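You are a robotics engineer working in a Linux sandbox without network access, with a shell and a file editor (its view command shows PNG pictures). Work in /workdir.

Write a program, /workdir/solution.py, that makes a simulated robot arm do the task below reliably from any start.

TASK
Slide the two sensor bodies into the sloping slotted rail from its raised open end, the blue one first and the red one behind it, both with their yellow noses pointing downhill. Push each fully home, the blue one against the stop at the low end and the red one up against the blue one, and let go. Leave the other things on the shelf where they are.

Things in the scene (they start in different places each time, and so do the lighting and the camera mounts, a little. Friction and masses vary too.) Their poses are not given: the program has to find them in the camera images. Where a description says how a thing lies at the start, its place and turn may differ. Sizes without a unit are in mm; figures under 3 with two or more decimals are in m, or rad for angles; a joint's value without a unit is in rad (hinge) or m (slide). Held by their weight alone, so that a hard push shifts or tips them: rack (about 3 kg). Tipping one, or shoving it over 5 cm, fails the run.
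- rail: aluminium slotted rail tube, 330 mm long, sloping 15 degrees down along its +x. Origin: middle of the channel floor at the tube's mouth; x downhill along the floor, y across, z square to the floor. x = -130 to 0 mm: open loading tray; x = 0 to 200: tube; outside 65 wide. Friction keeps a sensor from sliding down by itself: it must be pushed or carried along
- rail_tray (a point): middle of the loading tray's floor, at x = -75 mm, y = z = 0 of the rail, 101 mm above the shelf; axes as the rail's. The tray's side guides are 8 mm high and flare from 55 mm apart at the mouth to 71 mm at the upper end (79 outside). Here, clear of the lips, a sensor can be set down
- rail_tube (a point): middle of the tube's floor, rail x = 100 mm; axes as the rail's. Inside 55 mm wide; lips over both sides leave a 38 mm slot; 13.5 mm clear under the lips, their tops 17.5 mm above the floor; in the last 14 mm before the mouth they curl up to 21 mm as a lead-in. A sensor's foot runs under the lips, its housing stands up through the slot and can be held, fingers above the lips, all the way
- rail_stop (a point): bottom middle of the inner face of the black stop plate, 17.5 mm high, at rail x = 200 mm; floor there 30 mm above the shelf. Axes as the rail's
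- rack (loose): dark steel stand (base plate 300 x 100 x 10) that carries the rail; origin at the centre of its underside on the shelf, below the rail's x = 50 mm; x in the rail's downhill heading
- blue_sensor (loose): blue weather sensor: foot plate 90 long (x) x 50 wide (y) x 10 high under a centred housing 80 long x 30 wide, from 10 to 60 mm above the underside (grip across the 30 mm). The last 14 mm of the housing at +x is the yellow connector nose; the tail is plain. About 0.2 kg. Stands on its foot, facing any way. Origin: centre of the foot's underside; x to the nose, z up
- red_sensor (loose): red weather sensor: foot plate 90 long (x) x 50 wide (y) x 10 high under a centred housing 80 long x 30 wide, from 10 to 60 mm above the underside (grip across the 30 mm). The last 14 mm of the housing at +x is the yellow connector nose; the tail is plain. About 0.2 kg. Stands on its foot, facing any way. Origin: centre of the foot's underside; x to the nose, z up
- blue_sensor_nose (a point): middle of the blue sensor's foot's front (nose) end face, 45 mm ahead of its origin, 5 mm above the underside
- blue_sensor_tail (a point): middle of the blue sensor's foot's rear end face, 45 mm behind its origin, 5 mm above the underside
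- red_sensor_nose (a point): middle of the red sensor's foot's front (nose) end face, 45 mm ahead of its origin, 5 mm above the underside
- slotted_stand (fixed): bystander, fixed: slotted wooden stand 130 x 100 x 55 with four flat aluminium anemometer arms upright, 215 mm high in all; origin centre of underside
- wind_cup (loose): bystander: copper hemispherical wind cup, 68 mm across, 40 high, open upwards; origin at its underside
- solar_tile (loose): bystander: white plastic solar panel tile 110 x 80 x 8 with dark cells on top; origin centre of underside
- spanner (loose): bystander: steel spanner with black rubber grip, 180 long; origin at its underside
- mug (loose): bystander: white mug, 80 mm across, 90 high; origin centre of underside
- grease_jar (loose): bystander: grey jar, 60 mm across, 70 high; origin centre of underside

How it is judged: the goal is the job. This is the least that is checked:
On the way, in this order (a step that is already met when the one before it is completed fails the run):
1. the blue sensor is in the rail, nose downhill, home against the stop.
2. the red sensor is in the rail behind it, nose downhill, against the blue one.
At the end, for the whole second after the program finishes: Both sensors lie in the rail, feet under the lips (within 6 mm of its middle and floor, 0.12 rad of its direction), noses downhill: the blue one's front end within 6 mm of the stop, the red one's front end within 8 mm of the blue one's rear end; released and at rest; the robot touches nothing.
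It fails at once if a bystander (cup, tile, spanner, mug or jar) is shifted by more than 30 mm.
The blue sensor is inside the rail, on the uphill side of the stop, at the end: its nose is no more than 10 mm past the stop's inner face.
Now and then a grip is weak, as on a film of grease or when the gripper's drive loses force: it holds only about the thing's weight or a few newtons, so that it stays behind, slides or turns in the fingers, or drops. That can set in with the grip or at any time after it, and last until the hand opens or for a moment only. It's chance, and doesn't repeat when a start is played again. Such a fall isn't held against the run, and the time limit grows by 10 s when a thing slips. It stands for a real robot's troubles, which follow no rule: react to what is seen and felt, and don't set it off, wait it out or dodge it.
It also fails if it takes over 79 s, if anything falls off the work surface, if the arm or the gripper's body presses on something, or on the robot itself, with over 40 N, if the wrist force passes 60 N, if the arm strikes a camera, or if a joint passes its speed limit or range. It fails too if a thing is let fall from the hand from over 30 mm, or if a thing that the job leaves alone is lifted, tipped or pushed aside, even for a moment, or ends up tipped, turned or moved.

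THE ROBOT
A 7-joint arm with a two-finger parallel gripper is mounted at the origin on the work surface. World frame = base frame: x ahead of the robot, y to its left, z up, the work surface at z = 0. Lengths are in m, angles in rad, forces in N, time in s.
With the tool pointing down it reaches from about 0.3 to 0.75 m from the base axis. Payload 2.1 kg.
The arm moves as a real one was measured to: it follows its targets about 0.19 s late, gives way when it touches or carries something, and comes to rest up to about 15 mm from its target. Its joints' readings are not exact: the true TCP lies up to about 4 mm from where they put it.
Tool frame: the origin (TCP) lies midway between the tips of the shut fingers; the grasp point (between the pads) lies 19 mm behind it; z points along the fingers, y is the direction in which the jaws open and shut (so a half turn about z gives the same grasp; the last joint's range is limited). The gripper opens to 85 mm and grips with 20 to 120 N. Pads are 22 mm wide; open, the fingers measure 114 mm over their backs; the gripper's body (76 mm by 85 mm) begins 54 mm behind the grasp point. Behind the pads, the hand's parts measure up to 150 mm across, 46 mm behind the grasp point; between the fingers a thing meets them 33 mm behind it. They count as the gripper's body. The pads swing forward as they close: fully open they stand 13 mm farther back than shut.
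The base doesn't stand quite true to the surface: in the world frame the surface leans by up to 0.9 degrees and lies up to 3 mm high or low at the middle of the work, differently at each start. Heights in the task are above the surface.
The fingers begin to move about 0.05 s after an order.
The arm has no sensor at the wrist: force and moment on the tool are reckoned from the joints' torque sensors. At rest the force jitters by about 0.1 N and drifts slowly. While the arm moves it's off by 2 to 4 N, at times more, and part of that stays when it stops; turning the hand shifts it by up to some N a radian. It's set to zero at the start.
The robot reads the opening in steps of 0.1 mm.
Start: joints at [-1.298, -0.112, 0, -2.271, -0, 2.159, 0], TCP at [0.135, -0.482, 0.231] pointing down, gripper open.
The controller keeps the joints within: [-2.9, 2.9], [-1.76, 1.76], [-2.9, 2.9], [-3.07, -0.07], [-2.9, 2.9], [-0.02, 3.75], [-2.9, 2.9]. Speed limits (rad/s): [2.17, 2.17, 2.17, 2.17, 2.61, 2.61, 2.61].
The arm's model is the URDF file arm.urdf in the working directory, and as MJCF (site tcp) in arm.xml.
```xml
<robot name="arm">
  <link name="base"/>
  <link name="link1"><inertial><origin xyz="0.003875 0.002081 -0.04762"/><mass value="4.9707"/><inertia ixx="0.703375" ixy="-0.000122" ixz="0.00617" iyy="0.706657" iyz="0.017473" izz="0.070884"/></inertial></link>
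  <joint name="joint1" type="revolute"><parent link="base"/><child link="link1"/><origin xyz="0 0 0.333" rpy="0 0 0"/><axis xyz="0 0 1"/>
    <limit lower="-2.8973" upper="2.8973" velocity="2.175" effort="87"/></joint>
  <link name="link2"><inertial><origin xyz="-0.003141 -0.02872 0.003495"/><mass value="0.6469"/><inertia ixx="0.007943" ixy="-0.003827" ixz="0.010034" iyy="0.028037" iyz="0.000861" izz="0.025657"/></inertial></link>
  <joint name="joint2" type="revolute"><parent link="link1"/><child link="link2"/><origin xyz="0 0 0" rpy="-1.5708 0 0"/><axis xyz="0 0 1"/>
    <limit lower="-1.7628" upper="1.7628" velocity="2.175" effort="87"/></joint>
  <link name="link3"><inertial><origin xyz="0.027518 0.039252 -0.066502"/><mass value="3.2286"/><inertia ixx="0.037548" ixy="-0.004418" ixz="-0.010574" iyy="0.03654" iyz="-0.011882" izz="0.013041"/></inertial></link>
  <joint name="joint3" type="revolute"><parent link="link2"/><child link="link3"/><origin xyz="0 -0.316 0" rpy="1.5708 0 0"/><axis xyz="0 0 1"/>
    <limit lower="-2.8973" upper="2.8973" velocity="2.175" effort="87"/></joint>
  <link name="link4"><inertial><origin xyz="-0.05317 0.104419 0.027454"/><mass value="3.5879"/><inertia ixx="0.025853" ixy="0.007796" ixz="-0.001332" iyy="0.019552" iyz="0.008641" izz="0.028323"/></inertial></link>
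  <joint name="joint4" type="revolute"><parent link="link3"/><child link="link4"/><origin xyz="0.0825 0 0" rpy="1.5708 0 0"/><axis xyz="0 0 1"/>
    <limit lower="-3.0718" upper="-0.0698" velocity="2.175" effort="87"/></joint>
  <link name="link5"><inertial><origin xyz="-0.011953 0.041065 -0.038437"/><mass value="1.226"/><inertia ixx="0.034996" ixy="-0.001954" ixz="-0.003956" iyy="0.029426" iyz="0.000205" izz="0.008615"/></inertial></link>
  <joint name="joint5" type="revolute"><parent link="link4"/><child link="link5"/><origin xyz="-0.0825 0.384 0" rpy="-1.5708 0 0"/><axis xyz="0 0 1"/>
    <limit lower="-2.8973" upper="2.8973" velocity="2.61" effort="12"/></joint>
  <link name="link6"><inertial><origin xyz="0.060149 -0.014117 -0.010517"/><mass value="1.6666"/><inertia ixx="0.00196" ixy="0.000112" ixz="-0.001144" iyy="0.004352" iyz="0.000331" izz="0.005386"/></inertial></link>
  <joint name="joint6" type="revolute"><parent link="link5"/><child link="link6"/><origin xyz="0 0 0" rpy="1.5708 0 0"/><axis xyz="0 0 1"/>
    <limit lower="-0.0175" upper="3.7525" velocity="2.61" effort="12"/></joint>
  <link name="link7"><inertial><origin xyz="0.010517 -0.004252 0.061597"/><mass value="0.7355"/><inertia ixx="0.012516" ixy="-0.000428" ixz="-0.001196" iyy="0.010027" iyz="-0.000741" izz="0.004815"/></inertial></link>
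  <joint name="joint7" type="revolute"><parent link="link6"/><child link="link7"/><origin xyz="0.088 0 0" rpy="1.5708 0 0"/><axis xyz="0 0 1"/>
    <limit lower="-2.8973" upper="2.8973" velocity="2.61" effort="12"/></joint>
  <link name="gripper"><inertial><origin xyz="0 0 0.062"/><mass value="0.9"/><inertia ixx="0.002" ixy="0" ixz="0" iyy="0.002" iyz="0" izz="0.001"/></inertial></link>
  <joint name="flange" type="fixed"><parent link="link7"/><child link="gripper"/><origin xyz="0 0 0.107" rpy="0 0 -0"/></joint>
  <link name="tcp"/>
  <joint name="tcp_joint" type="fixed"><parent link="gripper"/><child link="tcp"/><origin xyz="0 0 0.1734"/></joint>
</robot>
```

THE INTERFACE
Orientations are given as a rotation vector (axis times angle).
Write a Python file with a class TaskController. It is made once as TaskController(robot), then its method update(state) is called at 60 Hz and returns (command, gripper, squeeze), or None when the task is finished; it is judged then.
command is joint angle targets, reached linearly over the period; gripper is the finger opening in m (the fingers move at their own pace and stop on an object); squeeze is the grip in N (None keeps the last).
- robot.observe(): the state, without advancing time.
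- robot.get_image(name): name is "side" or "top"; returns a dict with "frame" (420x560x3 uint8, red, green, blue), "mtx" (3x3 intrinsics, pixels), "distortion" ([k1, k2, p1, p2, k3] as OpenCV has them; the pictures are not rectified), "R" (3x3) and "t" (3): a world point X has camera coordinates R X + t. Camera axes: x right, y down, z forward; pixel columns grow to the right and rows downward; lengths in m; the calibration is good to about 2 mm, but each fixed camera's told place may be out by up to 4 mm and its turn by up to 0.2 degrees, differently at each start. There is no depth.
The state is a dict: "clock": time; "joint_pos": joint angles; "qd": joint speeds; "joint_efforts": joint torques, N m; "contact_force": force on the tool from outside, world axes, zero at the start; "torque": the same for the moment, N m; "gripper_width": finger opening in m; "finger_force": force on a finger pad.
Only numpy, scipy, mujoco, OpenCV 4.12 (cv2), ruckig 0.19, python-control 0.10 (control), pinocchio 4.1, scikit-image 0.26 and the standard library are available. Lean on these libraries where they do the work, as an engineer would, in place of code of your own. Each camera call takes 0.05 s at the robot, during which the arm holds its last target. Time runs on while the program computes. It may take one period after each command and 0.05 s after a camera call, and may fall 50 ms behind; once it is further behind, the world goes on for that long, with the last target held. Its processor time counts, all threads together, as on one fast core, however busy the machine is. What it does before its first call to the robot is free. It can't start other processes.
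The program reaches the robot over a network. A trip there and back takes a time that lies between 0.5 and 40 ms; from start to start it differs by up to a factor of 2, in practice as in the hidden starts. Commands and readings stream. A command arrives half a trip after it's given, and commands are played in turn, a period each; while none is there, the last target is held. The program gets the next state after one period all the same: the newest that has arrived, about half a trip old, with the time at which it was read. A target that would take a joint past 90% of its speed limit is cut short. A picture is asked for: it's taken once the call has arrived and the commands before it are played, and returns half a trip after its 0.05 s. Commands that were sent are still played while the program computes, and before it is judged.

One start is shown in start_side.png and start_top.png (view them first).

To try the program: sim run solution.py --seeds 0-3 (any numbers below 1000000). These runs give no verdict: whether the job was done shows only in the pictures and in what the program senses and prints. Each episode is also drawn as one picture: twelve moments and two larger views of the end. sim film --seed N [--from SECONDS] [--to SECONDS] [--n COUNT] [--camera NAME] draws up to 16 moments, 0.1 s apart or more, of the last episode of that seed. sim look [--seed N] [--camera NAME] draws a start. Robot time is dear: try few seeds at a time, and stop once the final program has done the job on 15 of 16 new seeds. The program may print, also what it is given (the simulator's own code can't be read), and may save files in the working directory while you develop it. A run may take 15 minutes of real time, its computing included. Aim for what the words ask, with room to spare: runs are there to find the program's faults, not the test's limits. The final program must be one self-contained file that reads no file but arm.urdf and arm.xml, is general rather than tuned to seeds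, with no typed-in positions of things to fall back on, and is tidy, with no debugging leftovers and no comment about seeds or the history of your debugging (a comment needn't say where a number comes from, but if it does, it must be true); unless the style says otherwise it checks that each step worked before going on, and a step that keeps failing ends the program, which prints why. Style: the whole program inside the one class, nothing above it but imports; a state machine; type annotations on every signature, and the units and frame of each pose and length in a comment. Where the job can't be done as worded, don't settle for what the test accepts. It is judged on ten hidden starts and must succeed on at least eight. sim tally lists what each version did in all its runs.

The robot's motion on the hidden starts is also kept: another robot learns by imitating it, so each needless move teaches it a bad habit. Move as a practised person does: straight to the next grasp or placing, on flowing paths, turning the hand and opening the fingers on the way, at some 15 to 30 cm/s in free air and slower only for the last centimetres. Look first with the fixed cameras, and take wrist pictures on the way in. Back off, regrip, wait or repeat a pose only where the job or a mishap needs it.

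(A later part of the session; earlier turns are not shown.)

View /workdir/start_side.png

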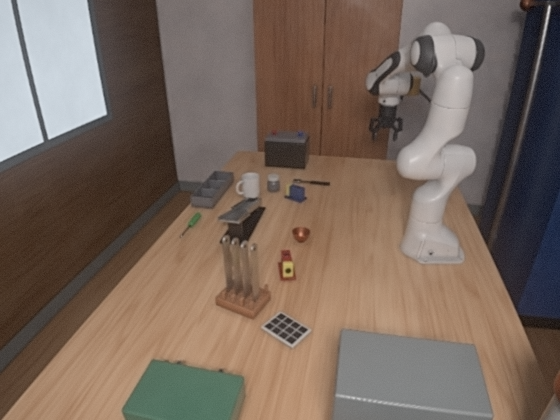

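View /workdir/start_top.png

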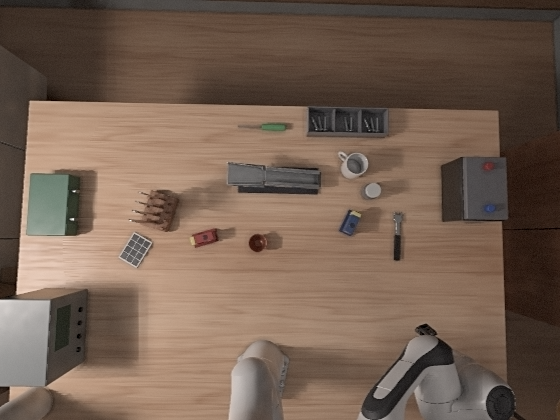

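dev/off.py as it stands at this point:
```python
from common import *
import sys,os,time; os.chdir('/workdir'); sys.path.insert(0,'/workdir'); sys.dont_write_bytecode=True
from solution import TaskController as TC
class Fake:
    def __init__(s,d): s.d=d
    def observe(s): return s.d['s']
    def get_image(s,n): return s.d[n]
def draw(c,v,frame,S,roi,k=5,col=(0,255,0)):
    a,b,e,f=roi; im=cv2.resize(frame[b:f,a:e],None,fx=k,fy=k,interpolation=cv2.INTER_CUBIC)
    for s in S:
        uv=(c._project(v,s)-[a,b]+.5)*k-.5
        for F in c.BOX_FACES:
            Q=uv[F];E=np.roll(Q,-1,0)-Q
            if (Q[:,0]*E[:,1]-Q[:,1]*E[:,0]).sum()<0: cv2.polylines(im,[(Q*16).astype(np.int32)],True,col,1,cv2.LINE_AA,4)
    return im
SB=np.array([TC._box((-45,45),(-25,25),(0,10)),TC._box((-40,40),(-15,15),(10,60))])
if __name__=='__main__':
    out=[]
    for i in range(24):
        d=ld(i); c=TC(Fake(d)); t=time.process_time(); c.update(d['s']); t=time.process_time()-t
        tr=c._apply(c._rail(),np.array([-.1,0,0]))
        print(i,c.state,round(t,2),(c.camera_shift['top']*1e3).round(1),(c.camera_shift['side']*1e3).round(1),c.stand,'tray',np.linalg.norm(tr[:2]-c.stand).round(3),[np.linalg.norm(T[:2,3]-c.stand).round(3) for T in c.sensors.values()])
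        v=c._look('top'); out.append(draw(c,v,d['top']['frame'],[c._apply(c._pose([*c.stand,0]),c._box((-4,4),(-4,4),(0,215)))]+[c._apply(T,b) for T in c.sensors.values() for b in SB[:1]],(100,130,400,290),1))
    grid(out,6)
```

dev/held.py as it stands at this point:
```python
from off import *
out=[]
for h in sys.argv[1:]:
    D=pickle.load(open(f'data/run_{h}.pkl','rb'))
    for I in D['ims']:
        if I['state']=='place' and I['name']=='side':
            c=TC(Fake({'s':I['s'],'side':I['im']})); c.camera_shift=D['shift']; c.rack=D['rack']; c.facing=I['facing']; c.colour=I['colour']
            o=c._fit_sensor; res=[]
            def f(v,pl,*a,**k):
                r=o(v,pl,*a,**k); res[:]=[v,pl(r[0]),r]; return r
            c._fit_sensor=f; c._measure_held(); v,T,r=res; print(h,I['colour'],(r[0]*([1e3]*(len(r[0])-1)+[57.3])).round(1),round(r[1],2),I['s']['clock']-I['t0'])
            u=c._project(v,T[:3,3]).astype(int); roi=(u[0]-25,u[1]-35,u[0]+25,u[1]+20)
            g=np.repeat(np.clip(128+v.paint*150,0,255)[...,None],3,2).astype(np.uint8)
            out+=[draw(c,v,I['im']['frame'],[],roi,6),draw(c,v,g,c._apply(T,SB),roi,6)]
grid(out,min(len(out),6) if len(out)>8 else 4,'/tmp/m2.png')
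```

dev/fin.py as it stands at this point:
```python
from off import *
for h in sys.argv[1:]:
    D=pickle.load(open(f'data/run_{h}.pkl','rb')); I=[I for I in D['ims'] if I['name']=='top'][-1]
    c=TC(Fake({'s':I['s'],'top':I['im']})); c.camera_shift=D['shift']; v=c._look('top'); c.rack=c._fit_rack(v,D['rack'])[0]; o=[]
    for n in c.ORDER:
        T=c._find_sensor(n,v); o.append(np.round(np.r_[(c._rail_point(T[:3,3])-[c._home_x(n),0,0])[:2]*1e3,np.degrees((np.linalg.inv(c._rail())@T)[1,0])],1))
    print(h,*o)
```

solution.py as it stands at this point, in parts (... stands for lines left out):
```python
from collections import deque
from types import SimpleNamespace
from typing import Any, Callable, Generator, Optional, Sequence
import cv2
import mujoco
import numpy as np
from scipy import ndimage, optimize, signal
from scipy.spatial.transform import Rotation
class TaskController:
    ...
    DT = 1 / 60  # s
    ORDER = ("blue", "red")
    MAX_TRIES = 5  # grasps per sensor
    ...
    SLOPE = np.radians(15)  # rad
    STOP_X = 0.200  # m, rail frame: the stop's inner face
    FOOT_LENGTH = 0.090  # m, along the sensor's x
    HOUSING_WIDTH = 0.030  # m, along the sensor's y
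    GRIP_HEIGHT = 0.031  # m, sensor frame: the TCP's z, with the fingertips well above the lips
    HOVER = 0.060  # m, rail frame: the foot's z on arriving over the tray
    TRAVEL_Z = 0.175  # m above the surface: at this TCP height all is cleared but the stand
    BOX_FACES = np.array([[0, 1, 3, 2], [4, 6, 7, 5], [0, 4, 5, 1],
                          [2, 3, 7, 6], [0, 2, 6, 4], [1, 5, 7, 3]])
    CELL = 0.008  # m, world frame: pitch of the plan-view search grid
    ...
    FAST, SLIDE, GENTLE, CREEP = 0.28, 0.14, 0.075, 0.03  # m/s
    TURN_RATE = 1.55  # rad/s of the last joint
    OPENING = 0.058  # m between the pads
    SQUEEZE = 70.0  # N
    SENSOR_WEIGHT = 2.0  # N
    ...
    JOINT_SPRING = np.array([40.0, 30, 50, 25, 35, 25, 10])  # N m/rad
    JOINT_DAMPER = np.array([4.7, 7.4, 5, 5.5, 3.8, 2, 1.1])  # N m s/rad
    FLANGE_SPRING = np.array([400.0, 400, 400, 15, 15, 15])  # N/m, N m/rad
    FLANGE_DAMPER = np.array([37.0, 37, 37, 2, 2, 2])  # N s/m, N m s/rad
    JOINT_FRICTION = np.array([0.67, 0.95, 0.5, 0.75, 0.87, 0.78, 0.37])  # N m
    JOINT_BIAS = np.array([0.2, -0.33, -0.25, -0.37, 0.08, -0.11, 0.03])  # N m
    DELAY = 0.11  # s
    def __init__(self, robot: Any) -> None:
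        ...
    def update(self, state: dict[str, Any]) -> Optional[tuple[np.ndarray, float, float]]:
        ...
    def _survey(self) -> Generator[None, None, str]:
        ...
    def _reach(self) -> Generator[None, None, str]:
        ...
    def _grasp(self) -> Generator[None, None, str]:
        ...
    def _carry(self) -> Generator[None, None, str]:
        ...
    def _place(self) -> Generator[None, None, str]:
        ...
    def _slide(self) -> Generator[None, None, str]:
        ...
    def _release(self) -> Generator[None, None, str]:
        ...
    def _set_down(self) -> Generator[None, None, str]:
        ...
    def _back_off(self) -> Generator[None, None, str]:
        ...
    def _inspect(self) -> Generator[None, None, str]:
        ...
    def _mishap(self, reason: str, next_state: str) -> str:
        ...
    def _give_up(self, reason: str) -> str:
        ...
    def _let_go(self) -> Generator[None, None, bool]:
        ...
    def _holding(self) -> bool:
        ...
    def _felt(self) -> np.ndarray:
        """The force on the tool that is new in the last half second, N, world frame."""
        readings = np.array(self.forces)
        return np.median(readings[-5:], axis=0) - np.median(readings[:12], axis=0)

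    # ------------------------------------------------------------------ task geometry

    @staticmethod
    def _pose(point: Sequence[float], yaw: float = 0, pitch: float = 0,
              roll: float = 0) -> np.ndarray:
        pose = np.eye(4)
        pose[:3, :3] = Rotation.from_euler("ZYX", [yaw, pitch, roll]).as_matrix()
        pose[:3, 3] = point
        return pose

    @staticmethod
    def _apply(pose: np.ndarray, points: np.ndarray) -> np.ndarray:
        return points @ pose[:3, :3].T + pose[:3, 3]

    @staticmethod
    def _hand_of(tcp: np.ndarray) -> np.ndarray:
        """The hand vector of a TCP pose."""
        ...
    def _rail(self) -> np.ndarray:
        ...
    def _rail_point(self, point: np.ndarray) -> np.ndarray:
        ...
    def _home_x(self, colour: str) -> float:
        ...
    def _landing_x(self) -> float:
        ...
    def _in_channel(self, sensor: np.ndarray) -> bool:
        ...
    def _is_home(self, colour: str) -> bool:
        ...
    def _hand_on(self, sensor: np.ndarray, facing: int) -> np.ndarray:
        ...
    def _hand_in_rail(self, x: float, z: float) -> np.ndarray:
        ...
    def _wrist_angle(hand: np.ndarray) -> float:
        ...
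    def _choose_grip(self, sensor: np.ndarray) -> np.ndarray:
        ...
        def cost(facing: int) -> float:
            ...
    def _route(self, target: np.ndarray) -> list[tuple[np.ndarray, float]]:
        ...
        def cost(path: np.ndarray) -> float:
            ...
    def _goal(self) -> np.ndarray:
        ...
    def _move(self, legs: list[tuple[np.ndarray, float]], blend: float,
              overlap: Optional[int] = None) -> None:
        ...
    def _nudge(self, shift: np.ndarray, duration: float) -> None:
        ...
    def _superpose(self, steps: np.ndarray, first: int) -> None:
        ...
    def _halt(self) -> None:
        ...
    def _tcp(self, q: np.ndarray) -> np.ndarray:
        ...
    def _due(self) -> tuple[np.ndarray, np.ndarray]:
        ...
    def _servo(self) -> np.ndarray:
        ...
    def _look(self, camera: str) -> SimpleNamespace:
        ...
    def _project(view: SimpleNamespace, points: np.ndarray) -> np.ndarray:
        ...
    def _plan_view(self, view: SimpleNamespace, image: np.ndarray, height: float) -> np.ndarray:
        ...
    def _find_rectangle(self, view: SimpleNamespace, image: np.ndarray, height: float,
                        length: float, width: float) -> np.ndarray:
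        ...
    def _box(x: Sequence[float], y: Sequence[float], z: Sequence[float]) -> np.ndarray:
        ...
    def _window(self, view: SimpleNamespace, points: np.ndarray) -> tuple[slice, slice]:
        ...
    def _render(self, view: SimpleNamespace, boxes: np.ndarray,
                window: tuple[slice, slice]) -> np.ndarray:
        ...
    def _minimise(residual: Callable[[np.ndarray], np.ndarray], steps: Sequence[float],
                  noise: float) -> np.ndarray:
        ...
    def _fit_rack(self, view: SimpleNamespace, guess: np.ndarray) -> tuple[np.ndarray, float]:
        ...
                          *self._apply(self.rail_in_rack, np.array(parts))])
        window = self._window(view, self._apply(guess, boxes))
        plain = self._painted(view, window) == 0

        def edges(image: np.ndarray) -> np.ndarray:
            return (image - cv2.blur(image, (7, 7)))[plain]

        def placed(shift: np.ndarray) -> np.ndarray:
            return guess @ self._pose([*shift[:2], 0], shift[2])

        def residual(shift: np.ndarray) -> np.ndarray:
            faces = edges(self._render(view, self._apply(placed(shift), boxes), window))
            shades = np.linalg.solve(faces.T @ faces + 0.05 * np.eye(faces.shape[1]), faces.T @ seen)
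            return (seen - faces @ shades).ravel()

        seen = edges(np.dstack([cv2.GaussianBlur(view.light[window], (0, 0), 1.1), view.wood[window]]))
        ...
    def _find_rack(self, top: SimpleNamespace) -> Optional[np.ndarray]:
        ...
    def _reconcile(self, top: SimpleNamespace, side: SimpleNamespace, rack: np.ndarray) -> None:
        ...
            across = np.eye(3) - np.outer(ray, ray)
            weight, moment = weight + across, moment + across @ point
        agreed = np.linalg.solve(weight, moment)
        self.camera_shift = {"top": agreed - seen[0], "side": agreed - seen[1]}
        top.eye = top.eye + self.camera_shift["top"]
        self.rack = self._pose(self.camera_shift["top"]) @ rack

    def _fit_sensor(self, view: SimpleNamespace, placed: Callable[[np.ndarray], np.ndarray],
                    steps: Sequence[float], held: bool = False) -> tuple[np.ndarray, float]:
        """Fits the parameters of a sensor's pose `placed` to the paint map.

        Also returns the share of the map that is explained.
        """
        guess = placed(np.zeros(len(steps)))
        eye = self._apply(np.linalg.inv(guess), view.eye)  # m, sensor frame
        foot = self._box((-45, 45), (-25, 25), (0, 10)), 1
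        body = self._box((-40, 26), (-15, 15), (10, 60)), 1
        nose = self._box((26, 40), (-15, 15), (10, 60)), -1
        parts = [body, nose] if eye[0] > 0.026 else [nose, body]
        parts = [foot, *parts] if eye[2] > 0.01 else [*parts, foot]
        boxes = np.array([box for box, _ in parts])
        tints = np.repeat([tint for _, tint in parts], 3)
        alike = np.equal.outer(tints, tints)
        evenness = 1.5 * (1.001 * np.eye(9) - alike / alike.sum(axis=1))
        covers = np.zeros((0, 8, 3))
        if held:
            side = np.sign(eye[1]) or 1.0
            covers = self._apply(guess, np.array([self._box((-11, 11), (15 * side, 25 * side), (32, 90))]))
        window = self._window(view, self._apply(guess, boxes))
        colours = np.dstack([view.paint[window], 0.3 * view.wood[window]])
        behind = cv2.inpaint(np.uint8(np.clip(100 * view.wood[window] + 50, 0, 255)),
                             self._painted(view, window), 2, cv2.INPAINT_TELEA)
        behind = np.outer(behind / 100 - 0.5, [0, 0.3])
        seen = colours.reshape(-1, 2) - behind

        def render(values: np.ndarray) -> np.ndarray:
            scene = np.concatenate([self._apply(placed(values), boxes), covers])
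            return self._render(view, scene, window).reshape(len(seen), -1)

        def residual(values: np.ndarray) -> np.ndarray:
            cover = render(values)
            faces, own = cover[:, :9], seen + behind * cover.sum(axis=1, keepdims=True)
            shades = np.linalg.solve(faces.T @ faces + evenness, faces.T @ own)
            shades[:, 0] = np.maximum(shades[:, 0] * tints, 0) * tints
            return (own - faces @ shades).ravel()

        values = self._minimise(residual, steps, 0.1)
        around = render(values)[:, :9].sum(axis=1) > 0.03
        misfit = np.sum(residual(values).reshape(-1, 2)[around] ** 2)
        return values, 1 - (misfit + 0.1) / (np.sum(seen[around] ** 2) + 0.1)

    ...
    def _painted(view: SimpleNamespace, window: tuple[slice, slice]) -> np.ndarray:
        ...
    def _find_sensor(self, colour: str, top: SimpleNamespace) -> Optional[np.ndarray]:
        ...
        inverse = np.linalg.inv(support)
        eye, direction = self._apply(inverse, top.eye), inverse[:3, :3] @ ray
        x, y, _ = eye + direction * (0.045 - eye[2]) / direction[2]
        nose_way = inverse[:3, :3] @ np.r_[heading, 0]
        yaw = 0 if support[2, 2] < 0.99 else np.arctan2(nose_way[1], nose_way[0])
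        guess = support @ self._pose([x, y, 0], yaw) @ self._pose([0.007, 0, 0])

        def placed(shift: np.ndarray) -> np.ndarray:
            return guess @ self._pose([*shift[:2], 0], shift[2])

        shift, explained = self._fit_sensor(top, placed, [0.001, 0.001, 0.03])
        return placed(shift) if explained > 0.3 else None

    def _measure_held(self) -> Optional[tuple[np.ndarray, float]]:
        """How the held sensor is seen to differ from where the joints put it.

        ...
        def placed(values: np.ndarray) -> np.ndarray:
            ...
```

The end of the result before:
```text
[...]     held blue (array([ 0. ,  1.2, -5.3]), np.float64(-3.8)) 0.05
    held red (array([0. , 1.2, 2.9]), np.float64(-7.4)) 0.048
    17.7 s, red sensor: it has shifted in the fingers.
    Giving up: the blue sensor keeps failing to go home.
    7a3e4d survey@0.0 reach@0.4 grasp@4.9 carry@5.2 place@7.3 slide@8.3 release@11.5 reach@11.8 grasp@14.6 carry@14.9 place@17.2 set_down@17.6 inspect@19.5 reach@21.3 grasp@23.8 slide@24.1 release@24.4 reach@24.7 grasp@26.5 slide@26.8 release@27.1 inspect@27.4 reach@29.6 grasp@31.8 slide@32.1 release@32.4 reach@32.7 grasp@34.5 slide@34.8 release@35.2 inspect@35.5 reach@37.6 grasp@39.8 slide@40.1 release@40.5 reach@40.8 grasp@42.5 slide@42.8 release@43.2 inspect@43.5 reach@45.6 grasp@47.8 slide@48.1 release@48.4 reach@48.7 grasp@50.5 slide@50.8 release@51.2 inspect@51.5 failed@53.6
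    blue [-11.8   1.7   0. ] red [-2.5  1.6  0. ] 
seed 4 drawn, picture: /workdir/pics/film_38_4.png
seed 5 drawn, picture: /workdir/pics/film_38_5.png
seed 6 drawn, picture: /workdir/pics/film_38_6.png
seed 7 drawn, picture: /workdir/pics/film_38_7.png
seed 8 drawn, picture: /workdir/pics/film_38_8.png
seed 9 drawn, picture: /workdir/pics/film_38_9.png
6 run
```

```bash
cd /workdir/dev; cat > fin.py <<'E'
from off import *
out=[]
for h in sys.argv[1:]:
    D=pickle.load(open(f'data/run_{h}.pkl','rb')); I=[I for I in D['ims'] if I['name']=='top'][-1]
    c=TC(Fake({'s':I['s'],'top':I['im']})); c.camera_shift=D['shift']; v=c._look('top'); c.rack=c._fit_rack(v,D['rack'])[0]; o=[]; S=[]; c.sensors=dict(D['sensors'])
    for n in c.ORDER:
        T=c._find_sensor(n,v); S+=[c._apply(T,SB[1])]; o.append(np.round(np.r_[(c._rail_point(T[:3,3])-[c._home_x(n),0,0])[:2]*1e3,np.degrees((np.linalg.inv(c._rail())@T)[1,0])],1))
    print(h,*o)
    u=c._project(v,c._apply(c._rail(),np.array([.11,0,.04]))).astype(int); roi=(u[0]-38,u[1]-16,u[0]+38,u[1]+16)
    g=lambda m:np.repeat(np.clip(m,0,255)[...,None],3,2).astype(np.uint8)
    out+=[draw(c,v,I['im']['frame'],[],roi,8),draw(c,v,g(128+v.paint*200),S,roi,8),draw(c,v,g(128+v.wood*80),S,roi,8)]
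grid(out[:18],3)
E
python3 fin.py 7a3e4d 99d673 ee5061 17490b 456808 dbedc3; python3 held.py 7a3e4d
```

View /tmp/m.png

View /tmp/m2.png

```text
7a3e4d [-11.8   1.7  -1.4] [-2.5  1.6  0.5]
99d673 [-5.5  1.9 -1.5] [-1.6  1.6  1.9]
ee5061 [-6.7  0.  -1.5] [-2.8  2.3  2.5]
17490b [-3.4  0.6 -2.5] [-3.7  0.7  1.1]
456808 [-2.   1.9 -1.6] [-3.2  0.6  1.4]
dbedc3 [-0.7  1.6 -0.9] [-1.8  0.9  0.6]
7a3e4d blue [ 1.2 -5.3 -3.8] 0.97 0.07500000000000018
7a3e4d red [ 1.2  2.9 -7.4] 0.97 0.07499999999999929
```

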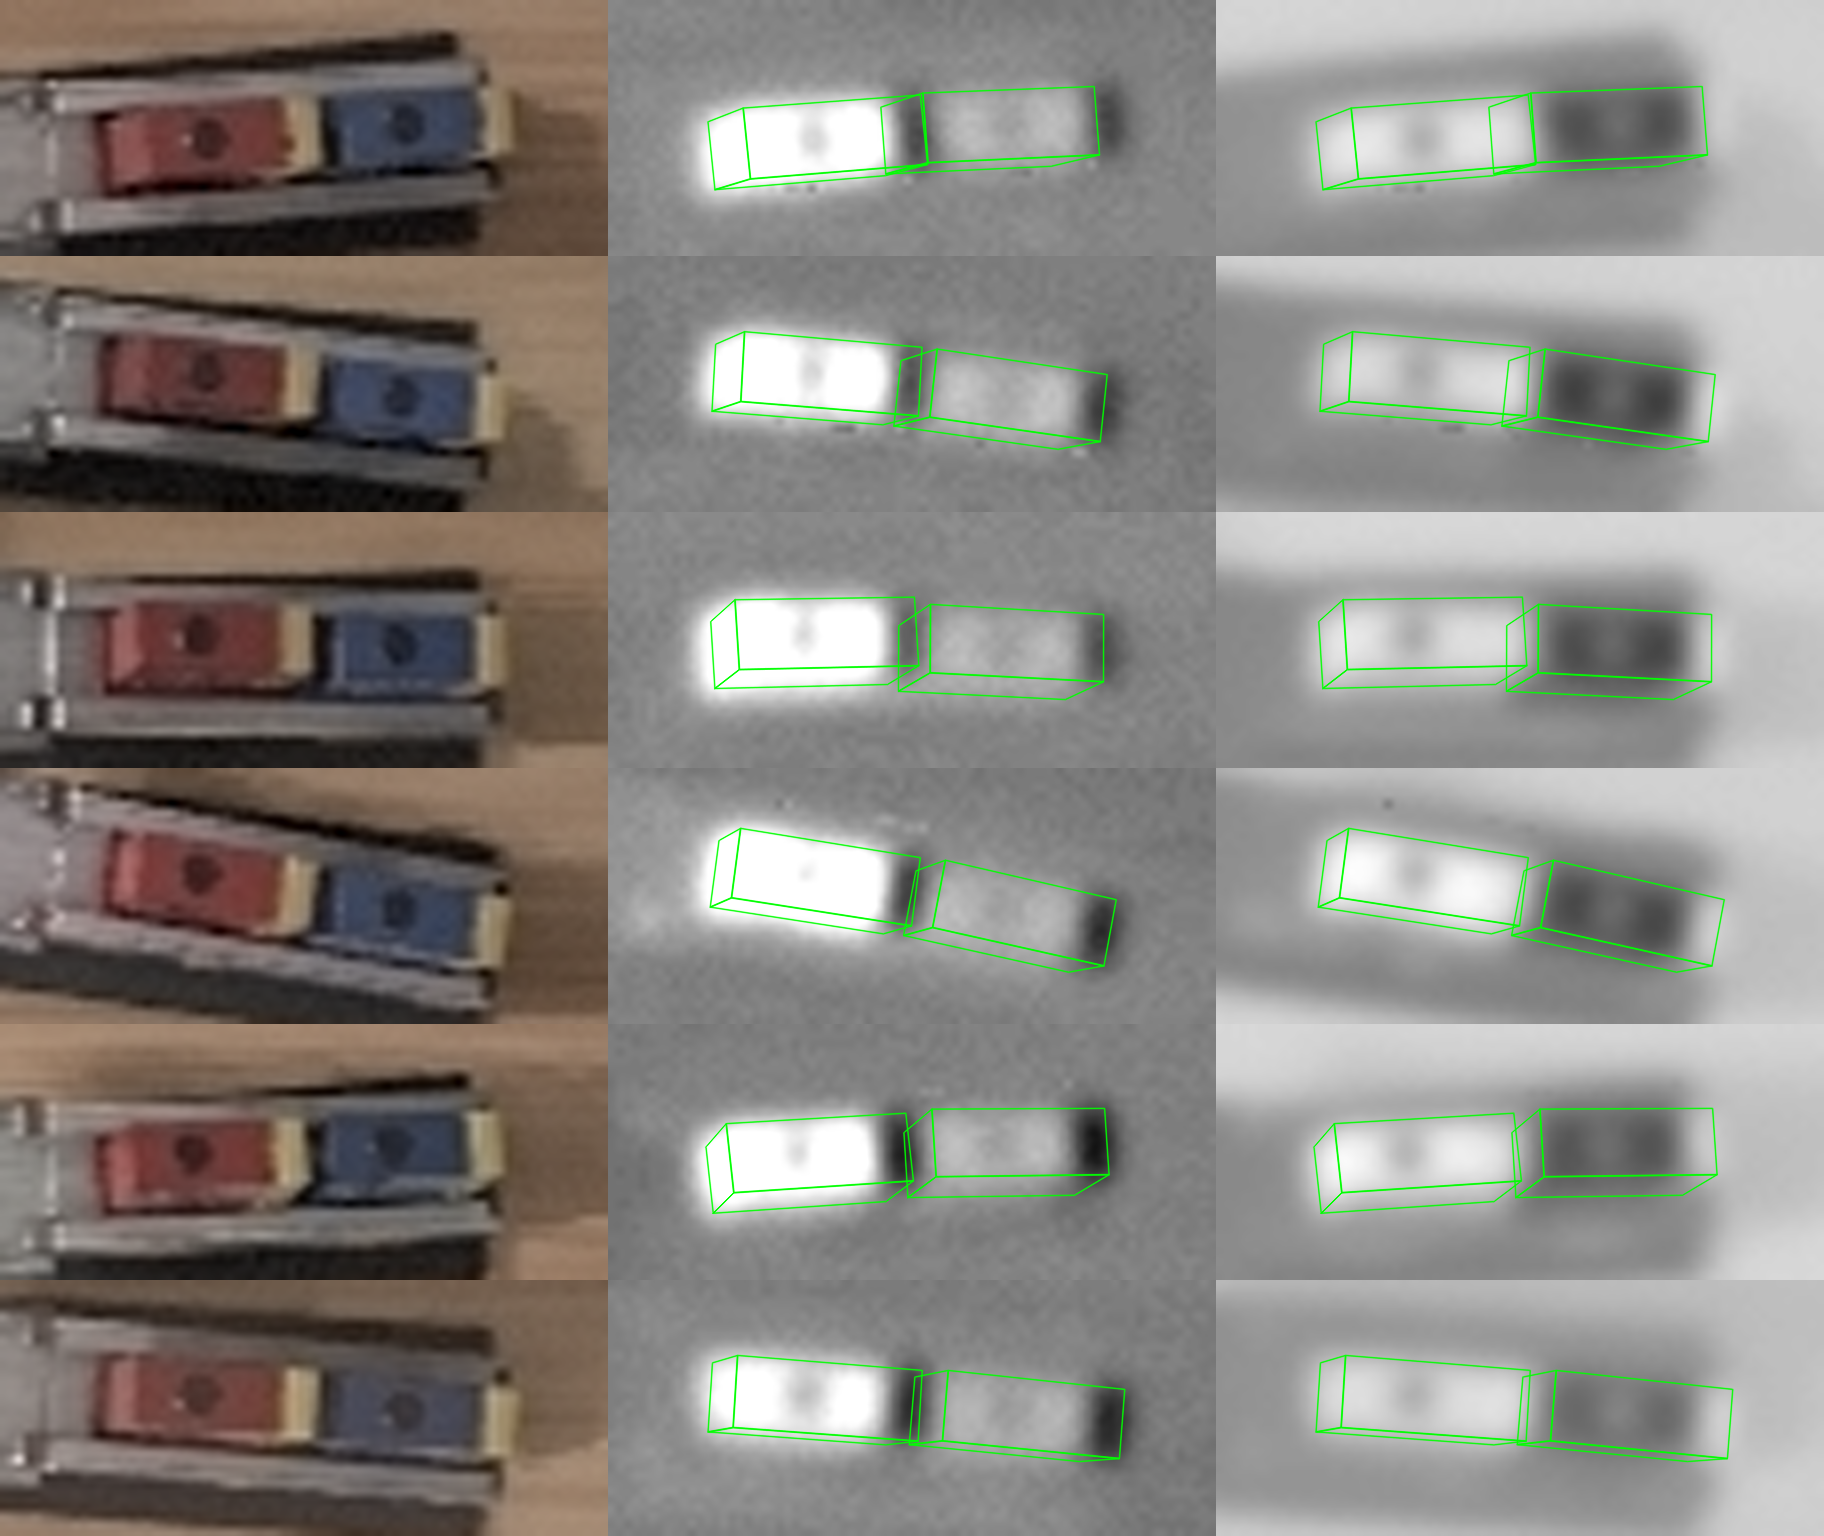

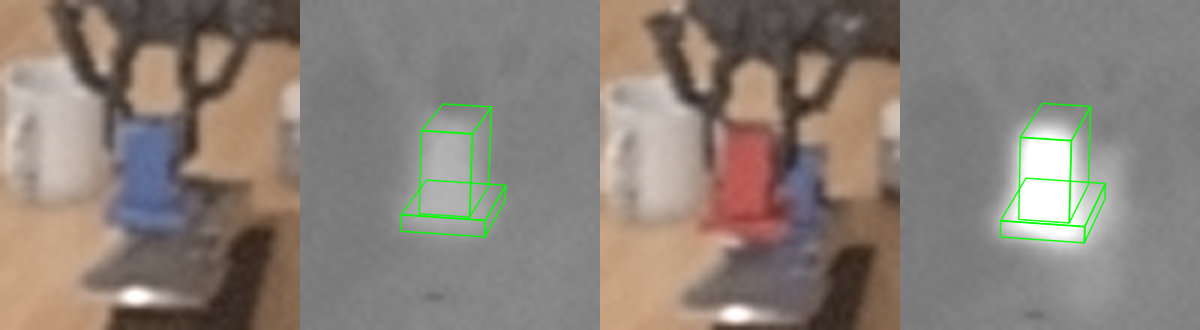

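```bash
cd /workdir; python3 - <<'E'
s=open('solution.py').read()
def rep(a,b):
    global s
    assert s.count(a)==1,(s.count(a),a); s=s.replace(a,b)
def between(a,b,new):
    global s
    i=s.index(a); j=s.index(b,i) if b else len(s); s=s[:i]+new+s[j:]
between("    def _fit_sensor(","    @staticmethod\n    def _painted",'''    def _sensor_boxes(self, view: SimpleNamespace, sensor: np.ndarray) -> tuple[np.ndarray, np.ndarray]:
        """A sensor's three boxes (sensor frame, m), farthest first, and the sign of their paint."""
        eye = self._apply(np.linalg.inv(sensor), view.eye)
        under_lips = self._in_channel(sensor) and self._rail_point(sensor[:3, 3])[0] > 0
        foot = self._box((-45, 45), (-19, 19) if under_lips else (-25, 25), (0, 10)), 1
        body = self._box((-40, 26), (-15, 15), (10, 60)), 1
        nose = self._box((26, 40), (-15, 15), (10, 60)), -1
        parts = [body, nose] if eye[0] > 0.026 else [nose, body]
        parts = [foot, *parts] if eye[2] > 0.01 else [*parts, foot]
        return np.array([box for box, _ in parts]), np.array([sign for _, sign in parts])

    def _sensor_misfit(self, view: SimpleNamespace, colour: str, guess: np.ndarray,
                       held: bool = False) -> Callable[[np.ndarray], np.ndarray]:
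        """Returns a function that compares a sensor, drawn at a pose near `guess`, with the picture.

        Each face's colour is fitted. The other sensor is drawn too if it is in the way, and so is
        the near finger if the sensor is held.
        """
        boxes, signs = self._sensor_boxes(view, guess)
        window = self._window(view, self._apply(guess, boxes))
        groups, others, nearer = signs, np.zeros((0, 8, 3)), False
        for name, pose in self.sensors.items():
            apart = np.subtract(*self._project(view, np.array([pose[:3, 3], guess[:3, 3]])))
            if name != colour and np.linalg.norm(apart) < 40:
                others, other_signs = self._sensor_boxes(view, pose)
                others = self._apply(pose, others)
                nearer = np.linalg.norm(pose[:3, 3] - view.eye) < np.linalg.norm(guess[:3, 3] - view.eye)
                groups = np.r_[signs, 2 * other_signs] if nearer else np.r_[2 * other_signs, signs]
        groups = np.repeat(groups, 3)  # faces of one group are of much the same colour
        alike = np.equal.outer(groups, groups)
        evenness = 1.5 * (1.001 * np.eye(len(groups)) - alike / alike.sum(axis=1))
        side = np.sign(self._apply(np.linalg.inv(guess), view.eye)[1]) or 1.0
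        finger = self._apply(guess, self._box((-11, 11), (15 * side, 25 * side), (32, 90)))

        weights = np.array([1, 0.3])  # of paint and wood
        seen = np.dstack([view.paint[window], view.wood[window]]).reshape(-1, 2) * weights
        behind = cv2.inpaint(np.uint8(np.clip(100 * view.wood[window] + 50, 0, 255)),
                             self._painted(view, window), 2, cv2.INPAINT_TELEA)
        behind = np.outer(behind / 100 - 0.5, weights * [0, 1])

        def misfit(pose: np.ndarray) -> np.ndarray:
            own = self._apply(pose, boxes)
            scene = [*own, *others] if nearer else [*others, *own]
            cover = self._render(view, np.array(scene + [finger] * held), window).reshape(len(seen), -1)
            faces, bare = cover[:, :len(groups)], seen - behind * (1 - cover.sum(axis=1, keepdims=True))
            shades = np.linalg.solve(faces.T @ faces + evenness, faces.T @ bare)
            shades[shades[:, 0] * groups < 0, 0] = 0
            return (bare - faces @ shades).ravel()

        return misfit

    def _fit_sensor(self, misfit: Callable[[np.ndarray], np.ndarray], guess: np.ndarray,
                    free: Sequence[int]) -> tuple[np.ndarray, float]:
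        """Refines the `free` ones of a sensor's own (x, y, z, yaw, pitch, roll).

        Returns the pose, and the gain: how much better than no sensor at all it explains the picture.
        """
        def placed(values: np.ndarray) -> np.ndarray:
            change = np.eye(6)[:, free] @ values
            return guess @ self._pose(change[:3], *change[3:])

        def cost(pose: np.ndarray) -> float:
            return np.sum(np.hypot(misfit(pose), 0.1) - 0.1)

        steps = np.array([0.001, 0.001, 0.001, 0.03, 0.03, 0.03])[free]
        pose = placed(self._minimise(lambda values: misfit(placed(values)), steps, 0.1))
        return pose, cost(guess @ self._pose([0, 0.15, 0])) - cost(pose), cost(pose)

''')
between("        def placed(shift: np.ndarray) -> np.ndarray:\n            return guess @ self._pose([*shift[:2], 0], shift[2])\n\n        shift, explained = self._fit_sensor",None,'''        pose, gain, c = self._fit_sensor(self._sensor_misfit(top, colour, guess), guess, [0, 1, 3])
        print('   gain',round(gain,1),round(c,1))
        return pose

    def _measure_held(self, P=0) -> Optional[tuple[np.ndarray, float]]:
        side = self._look("side")
        q = self.now["joint_pos"] - 0.05 * self.now["qd"]
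        guess = self._tcp(q) @ self._pose([0, 0, self.GRIP_HEIGHT], np.pi * (self.facing < 0), 0, np.pi)
        guess = guess @ self._pose([0,0,.046],0,P)@self._pose([0,0,-.046])
        misfit = self._sensor_misfit(side, self.colour, guess, held=True)
        a = self._fit_sensor(misfit, guess, [1,2])
        b = self._fit_sensor(misfit, a[0], [1,2,4])
        return guess,a,b
''')
open('/workdir/solution.py','w').write(s)
E
cd dev; cat > held2.py <<'E'
from off import *
for h in sys.argv[1:]:
    D=pickle.load(open(f'data/run_{h}.pkl','rb'))
    for I in D['ims']:
        if I['state']=='place' and I['name']=='side':
            c=TC(Fake({'s':I['s'],'side':I['im']})); c.camera_shift=D['shift']; c.rack=D['rack']; c.facing=I['facing']; c.colour=I['colour']
            if c.colour=='red': c.sensors={'blue':c._rail()@c._pose([.155,0,0])}
            o=[]
            for P in (0,.14,.26):
                t=time.process_time(); g,a,b=c._measure_held(P); t=time.process_time()-t; A,B=[np.linalg.inv(g)@x[0] for x in (a,b)]
                o.append(f"{(A[1:3,3]*1e3).round(1) if P==0 else ''} pitch {np.degrees(B[0,2]):5.1f} gain {a[1]:5.1f} c {a[2]:5.1f} d {a[2]-b[2]:5.2f} rel {(a[2]-b[2])/a[1]*100:4.1f}|")
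            print(h,c.colour[0],*o,round(t,3))
E
H=$(ls ../data/run_* | sed 's/.*run_//;s/.pkl//'); OMP_NUM_THREADS=1 python3 held2.py $H; sed -i 's/for n in c.ORDER:/for n in c.ORDER[::-1]:/; s/T=c._find_sensor(n,v);/T=c.sensors[n]=c._find_sensor(n,v);/' fin.py; python3 fin.py $H | paste - - -
```

```text
17490b b [-2.  -2.7] pitch   1.6 gain 137.7 c  36.9 d  0.24 rel  0.2|  pitch  -6.2 gain 135.6 c  33.7 d  2.57 rel  1.9|  pitch -12.9 gain 126.7 c  40.4 d  8.65 rel  6.8| 0.068
17490b r [-3.9 -2.2] pitch   0.8 gain 417.8 c  61.5 d  0.20 rel  0.0|  pitch  -6.8 gain 402.5 c  66.0 d 11.57 rel  2.9|  pitch -13.4 gain 372.2 c  88.2 d 30.26 rel  8.1| 0.084
456808 b [-2.8  0.4] pitch  -0.5 gain 101.2 c   9.6 d  0.02 rel  0.0|  pitch  -8.5 gain 100.0 c   9.2 d  1.24 rel  1.2|  pitch   1.1 gain  98.7 c  10.4 d  0.15 rel  0.2| 0.047
456808 r [-2.8  0.8] pitch   2.0 gain 314.2 c  21.8 d  0.33 rel  0.1|  pitch  -4.8 gain 311.2 c  23.5 d  3.89 rel  1.2|  pitch   1.5 gain 307.2 c  27.5 d  2.21 rel  0.7| 0.055
4660eb b [-0.9 -4.9] pitch  -0.9 gain  84.3 c  15.5 d  0.05 rel  0.1|  pitch  -8.6 gain  82.0 c  15.7 d  2.41 rel  2.9|  pitch -14.7 gain  77.2 c  20.1 d  7.21 rel  9.3| 0.052
4660eb r [-1.  -2.6] pitch   3.0 gain 133.1 c  28.2 d  0.94 rel  0.7|  pitch  -5.2 gain 131.5 c  27.0 d  2.44 rel  1.9|  pitch  -1.9 gain 122.7 c  35.1 d  1.18 rel  1.0| 0.06
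69b2a8 b [ 0.5 -4.7] pitch  -0.5 gain 144.7 c  17.5 d  0.06 rel  0.0|  pitch  -8.4 gain 141.2 c  18.4 d  3.52 rel  2.5|  pitch -14.7 gain 135.1 c  25.0 d  9.42 rel  7.0| 0.088
69b2a8 r [-0.7  2.8] pitch   1.1 gain 321.5 c  29.5 d  0.20 rel  0.1|  pitch  -6.8 gain 311.3 c  37.6 d 10.44 rel  3.4|  pitch -13.5 gain 288.6 c  56.3 d 28.54 rel  9.9| 0.068
7a3e4d b [ 1.1 -7. ] pitch  -3.8 gain  85.3 c   8.5 d  0.32 rel  0.4|  pitch -11.5 gain  83.6 c   9.9 d  2.12 rel  2.5|  pitch   2.8 gain  84.0 c   9.5 d  0.15 rel  0.2| 0.051
7a3e4d r [ 1.8 -2.6] pitch  -2.0 gain 214.5 c  21.1 d  0.37 rel  0.2|  pitch  -9.8 gain 208.2 c  25.8 d  6.14 rel  2.9|  pitch   3.8 gain 212.6 c  21.9 d  1.19 rel  0.6| 0.055
99d673 b [-0.6 -0.6] pitch   1.1 gain 111.5 c  14.2 d  0.05 rel  0.0|  pitch  -6.7 gain 109.8 c  15.5 d  1.83 rel  1.7|  pitch  -9.9 gain 105.6 c  19.1 d  4.04 rel  3.8| 0.069
99d673 r [-1.7 -4.6] pitch   1.2 gain 278.5 c  24.1 d  0.22 rel  0.1|  pitch  -6.4 gain 268.5 c  29.0 d  5.90 rel  2.2|  pitch  -7.4 gain 254.7 c  40.4 d 11.28 rel  4.4| 0.065
aa620d b [ 0.6 -7.1] pitch   0.0 gain 144.9 c  12.1 d  0.00 rel  0.0|  pitch  -7.9 gain 143.0 c  16.6 d  4.70 rel  3.3|  pitch -14.6 gain 135.8 c  24.0 d 11.78 rel  8.7| 0.076
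aa620d r [-0.7 -0.4] pitch  -0.0 gain 451.2 c  35.1 d  0.00 rel  0.0|  pitch  -7.8 gain 430.1 c  49.9 d 16.67 rel  3.9|  pitch -14.4 gain 402.5 c  73.2 d 41.52 rel 10.3| 0.09
cc1451 b [ 3.5 -6.5] pitch   0.5 gain 204.7 c  89.8 d  0.04 rel  0.0|  pitch  -7.2 gain 198.0 c  98.8 d  6.94 rel  3.5|  pitch -13.9 gain 183.3 c 118.7 d 21.33 rel 11.6| 0.082
cc1451 r [ 2.1 -1.8] pitch   0.5 gain 380.2 c 106.3 d  0.11 rel  0.0|  pitch  -7.4 gain 366.3 c 122.0 d 13.84 rel  3.8|  pitch -14.2 gain 339.4 c 153.5 d 40.26 rel 11.9| 0.091
dbedc3 b [-2.3  1.8] pitch   0.3 gain 131.7 c  11.6 d  0.00 rel  0.0|  pitch  -7.5 gain 128.8 c  14.0 d  3.09 rel  2.4|  pitch   1.4 gain 125.4 c  18.0 d  0.49 rel  0.4| 0.048
dbedc3 r [-2.1 -1.2] pitch  -0.2 gain 313.2 c  26.7 d  0.02 rel  0.0|  pitch  -7.9 gain 305.0 c  33.4 d  8.03 rel  2.6|  pitch   1.1 gain 297.4 c  41.1 d  0.77 rel  0.3| 0.06
ee5061 b [-1.2 -3.5] pitch  -1.6 gain 118.0 c  18.9 d  0.15 rel  0.1|  pitch  -9.4 gain 114.7 c  22.1 d  3.76 rel  3.3|  pitch   1.1 gain 113.6 c  24.4 d  0.24 rel  0.2| 0.056
ee5061 r [-0.5 -3.8] pitch  -2.1 gain 336.1 c  34.3 d  0.84 rel  0.2|  pitch  -9.8 gain 320.7 c  44.7 d 12.34 rel  3.8|  pitch   1.3 gain 311.9 c  53.9 d  2.19 rel  0.7| 0.063
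   gain 249.7 34.7	   gain 56.2 12.3	17490b [-2.5  0.8 -0.2] [-1.8  0.4 -0.8]
   gain 185.0 17.5	   gain 51.4 8.5	456808 [-3.   0.7  1.1] [-1.8  1.5 -0.5]
   gain 184.7 19.9	   gain 71.4 10.5	4660eb [-1.4  1.7  1.3] [-1.   2.1  0.2]
   gain 220.7 22.5	   gain 39.8 7.3	69b2a8 [-1.1  1.5 -0.2] [-0.6  0.4 -2.3]
   gain 164.9 22.8	   gain 47.8 10.1	7a3e4d [-1.3  2.  -0.1] [-0.9  2.4 -2.9]
   gain 158.3 15.5	   gain 59.8 9.4	99d673 [-0.7  1.9  1.6] [-0.6  1.7 -0.7]
   gain 230.5 27.5	   gain 55.3 11.5	aa620d [-1.  -1.6  0.6] [-0.3  0.7 -0.5]
   gain 171.0 20.6	   gain 77.2 12.0	cc1451 [-0.7 -1.4 -0.6] [ 0.7 -1.1 -1. ]
   gain 147.2 18.2	   gain 39.5 8.9	dbedc3 [-1.1  1.3 -0.7] [-0.2  1.5 -0.9]
   gain 204.2 21.9	   gain 57.5 9.0	ee5061 [-2.3  2.1  1.4] [-2.  -0.4 -1. ]
```

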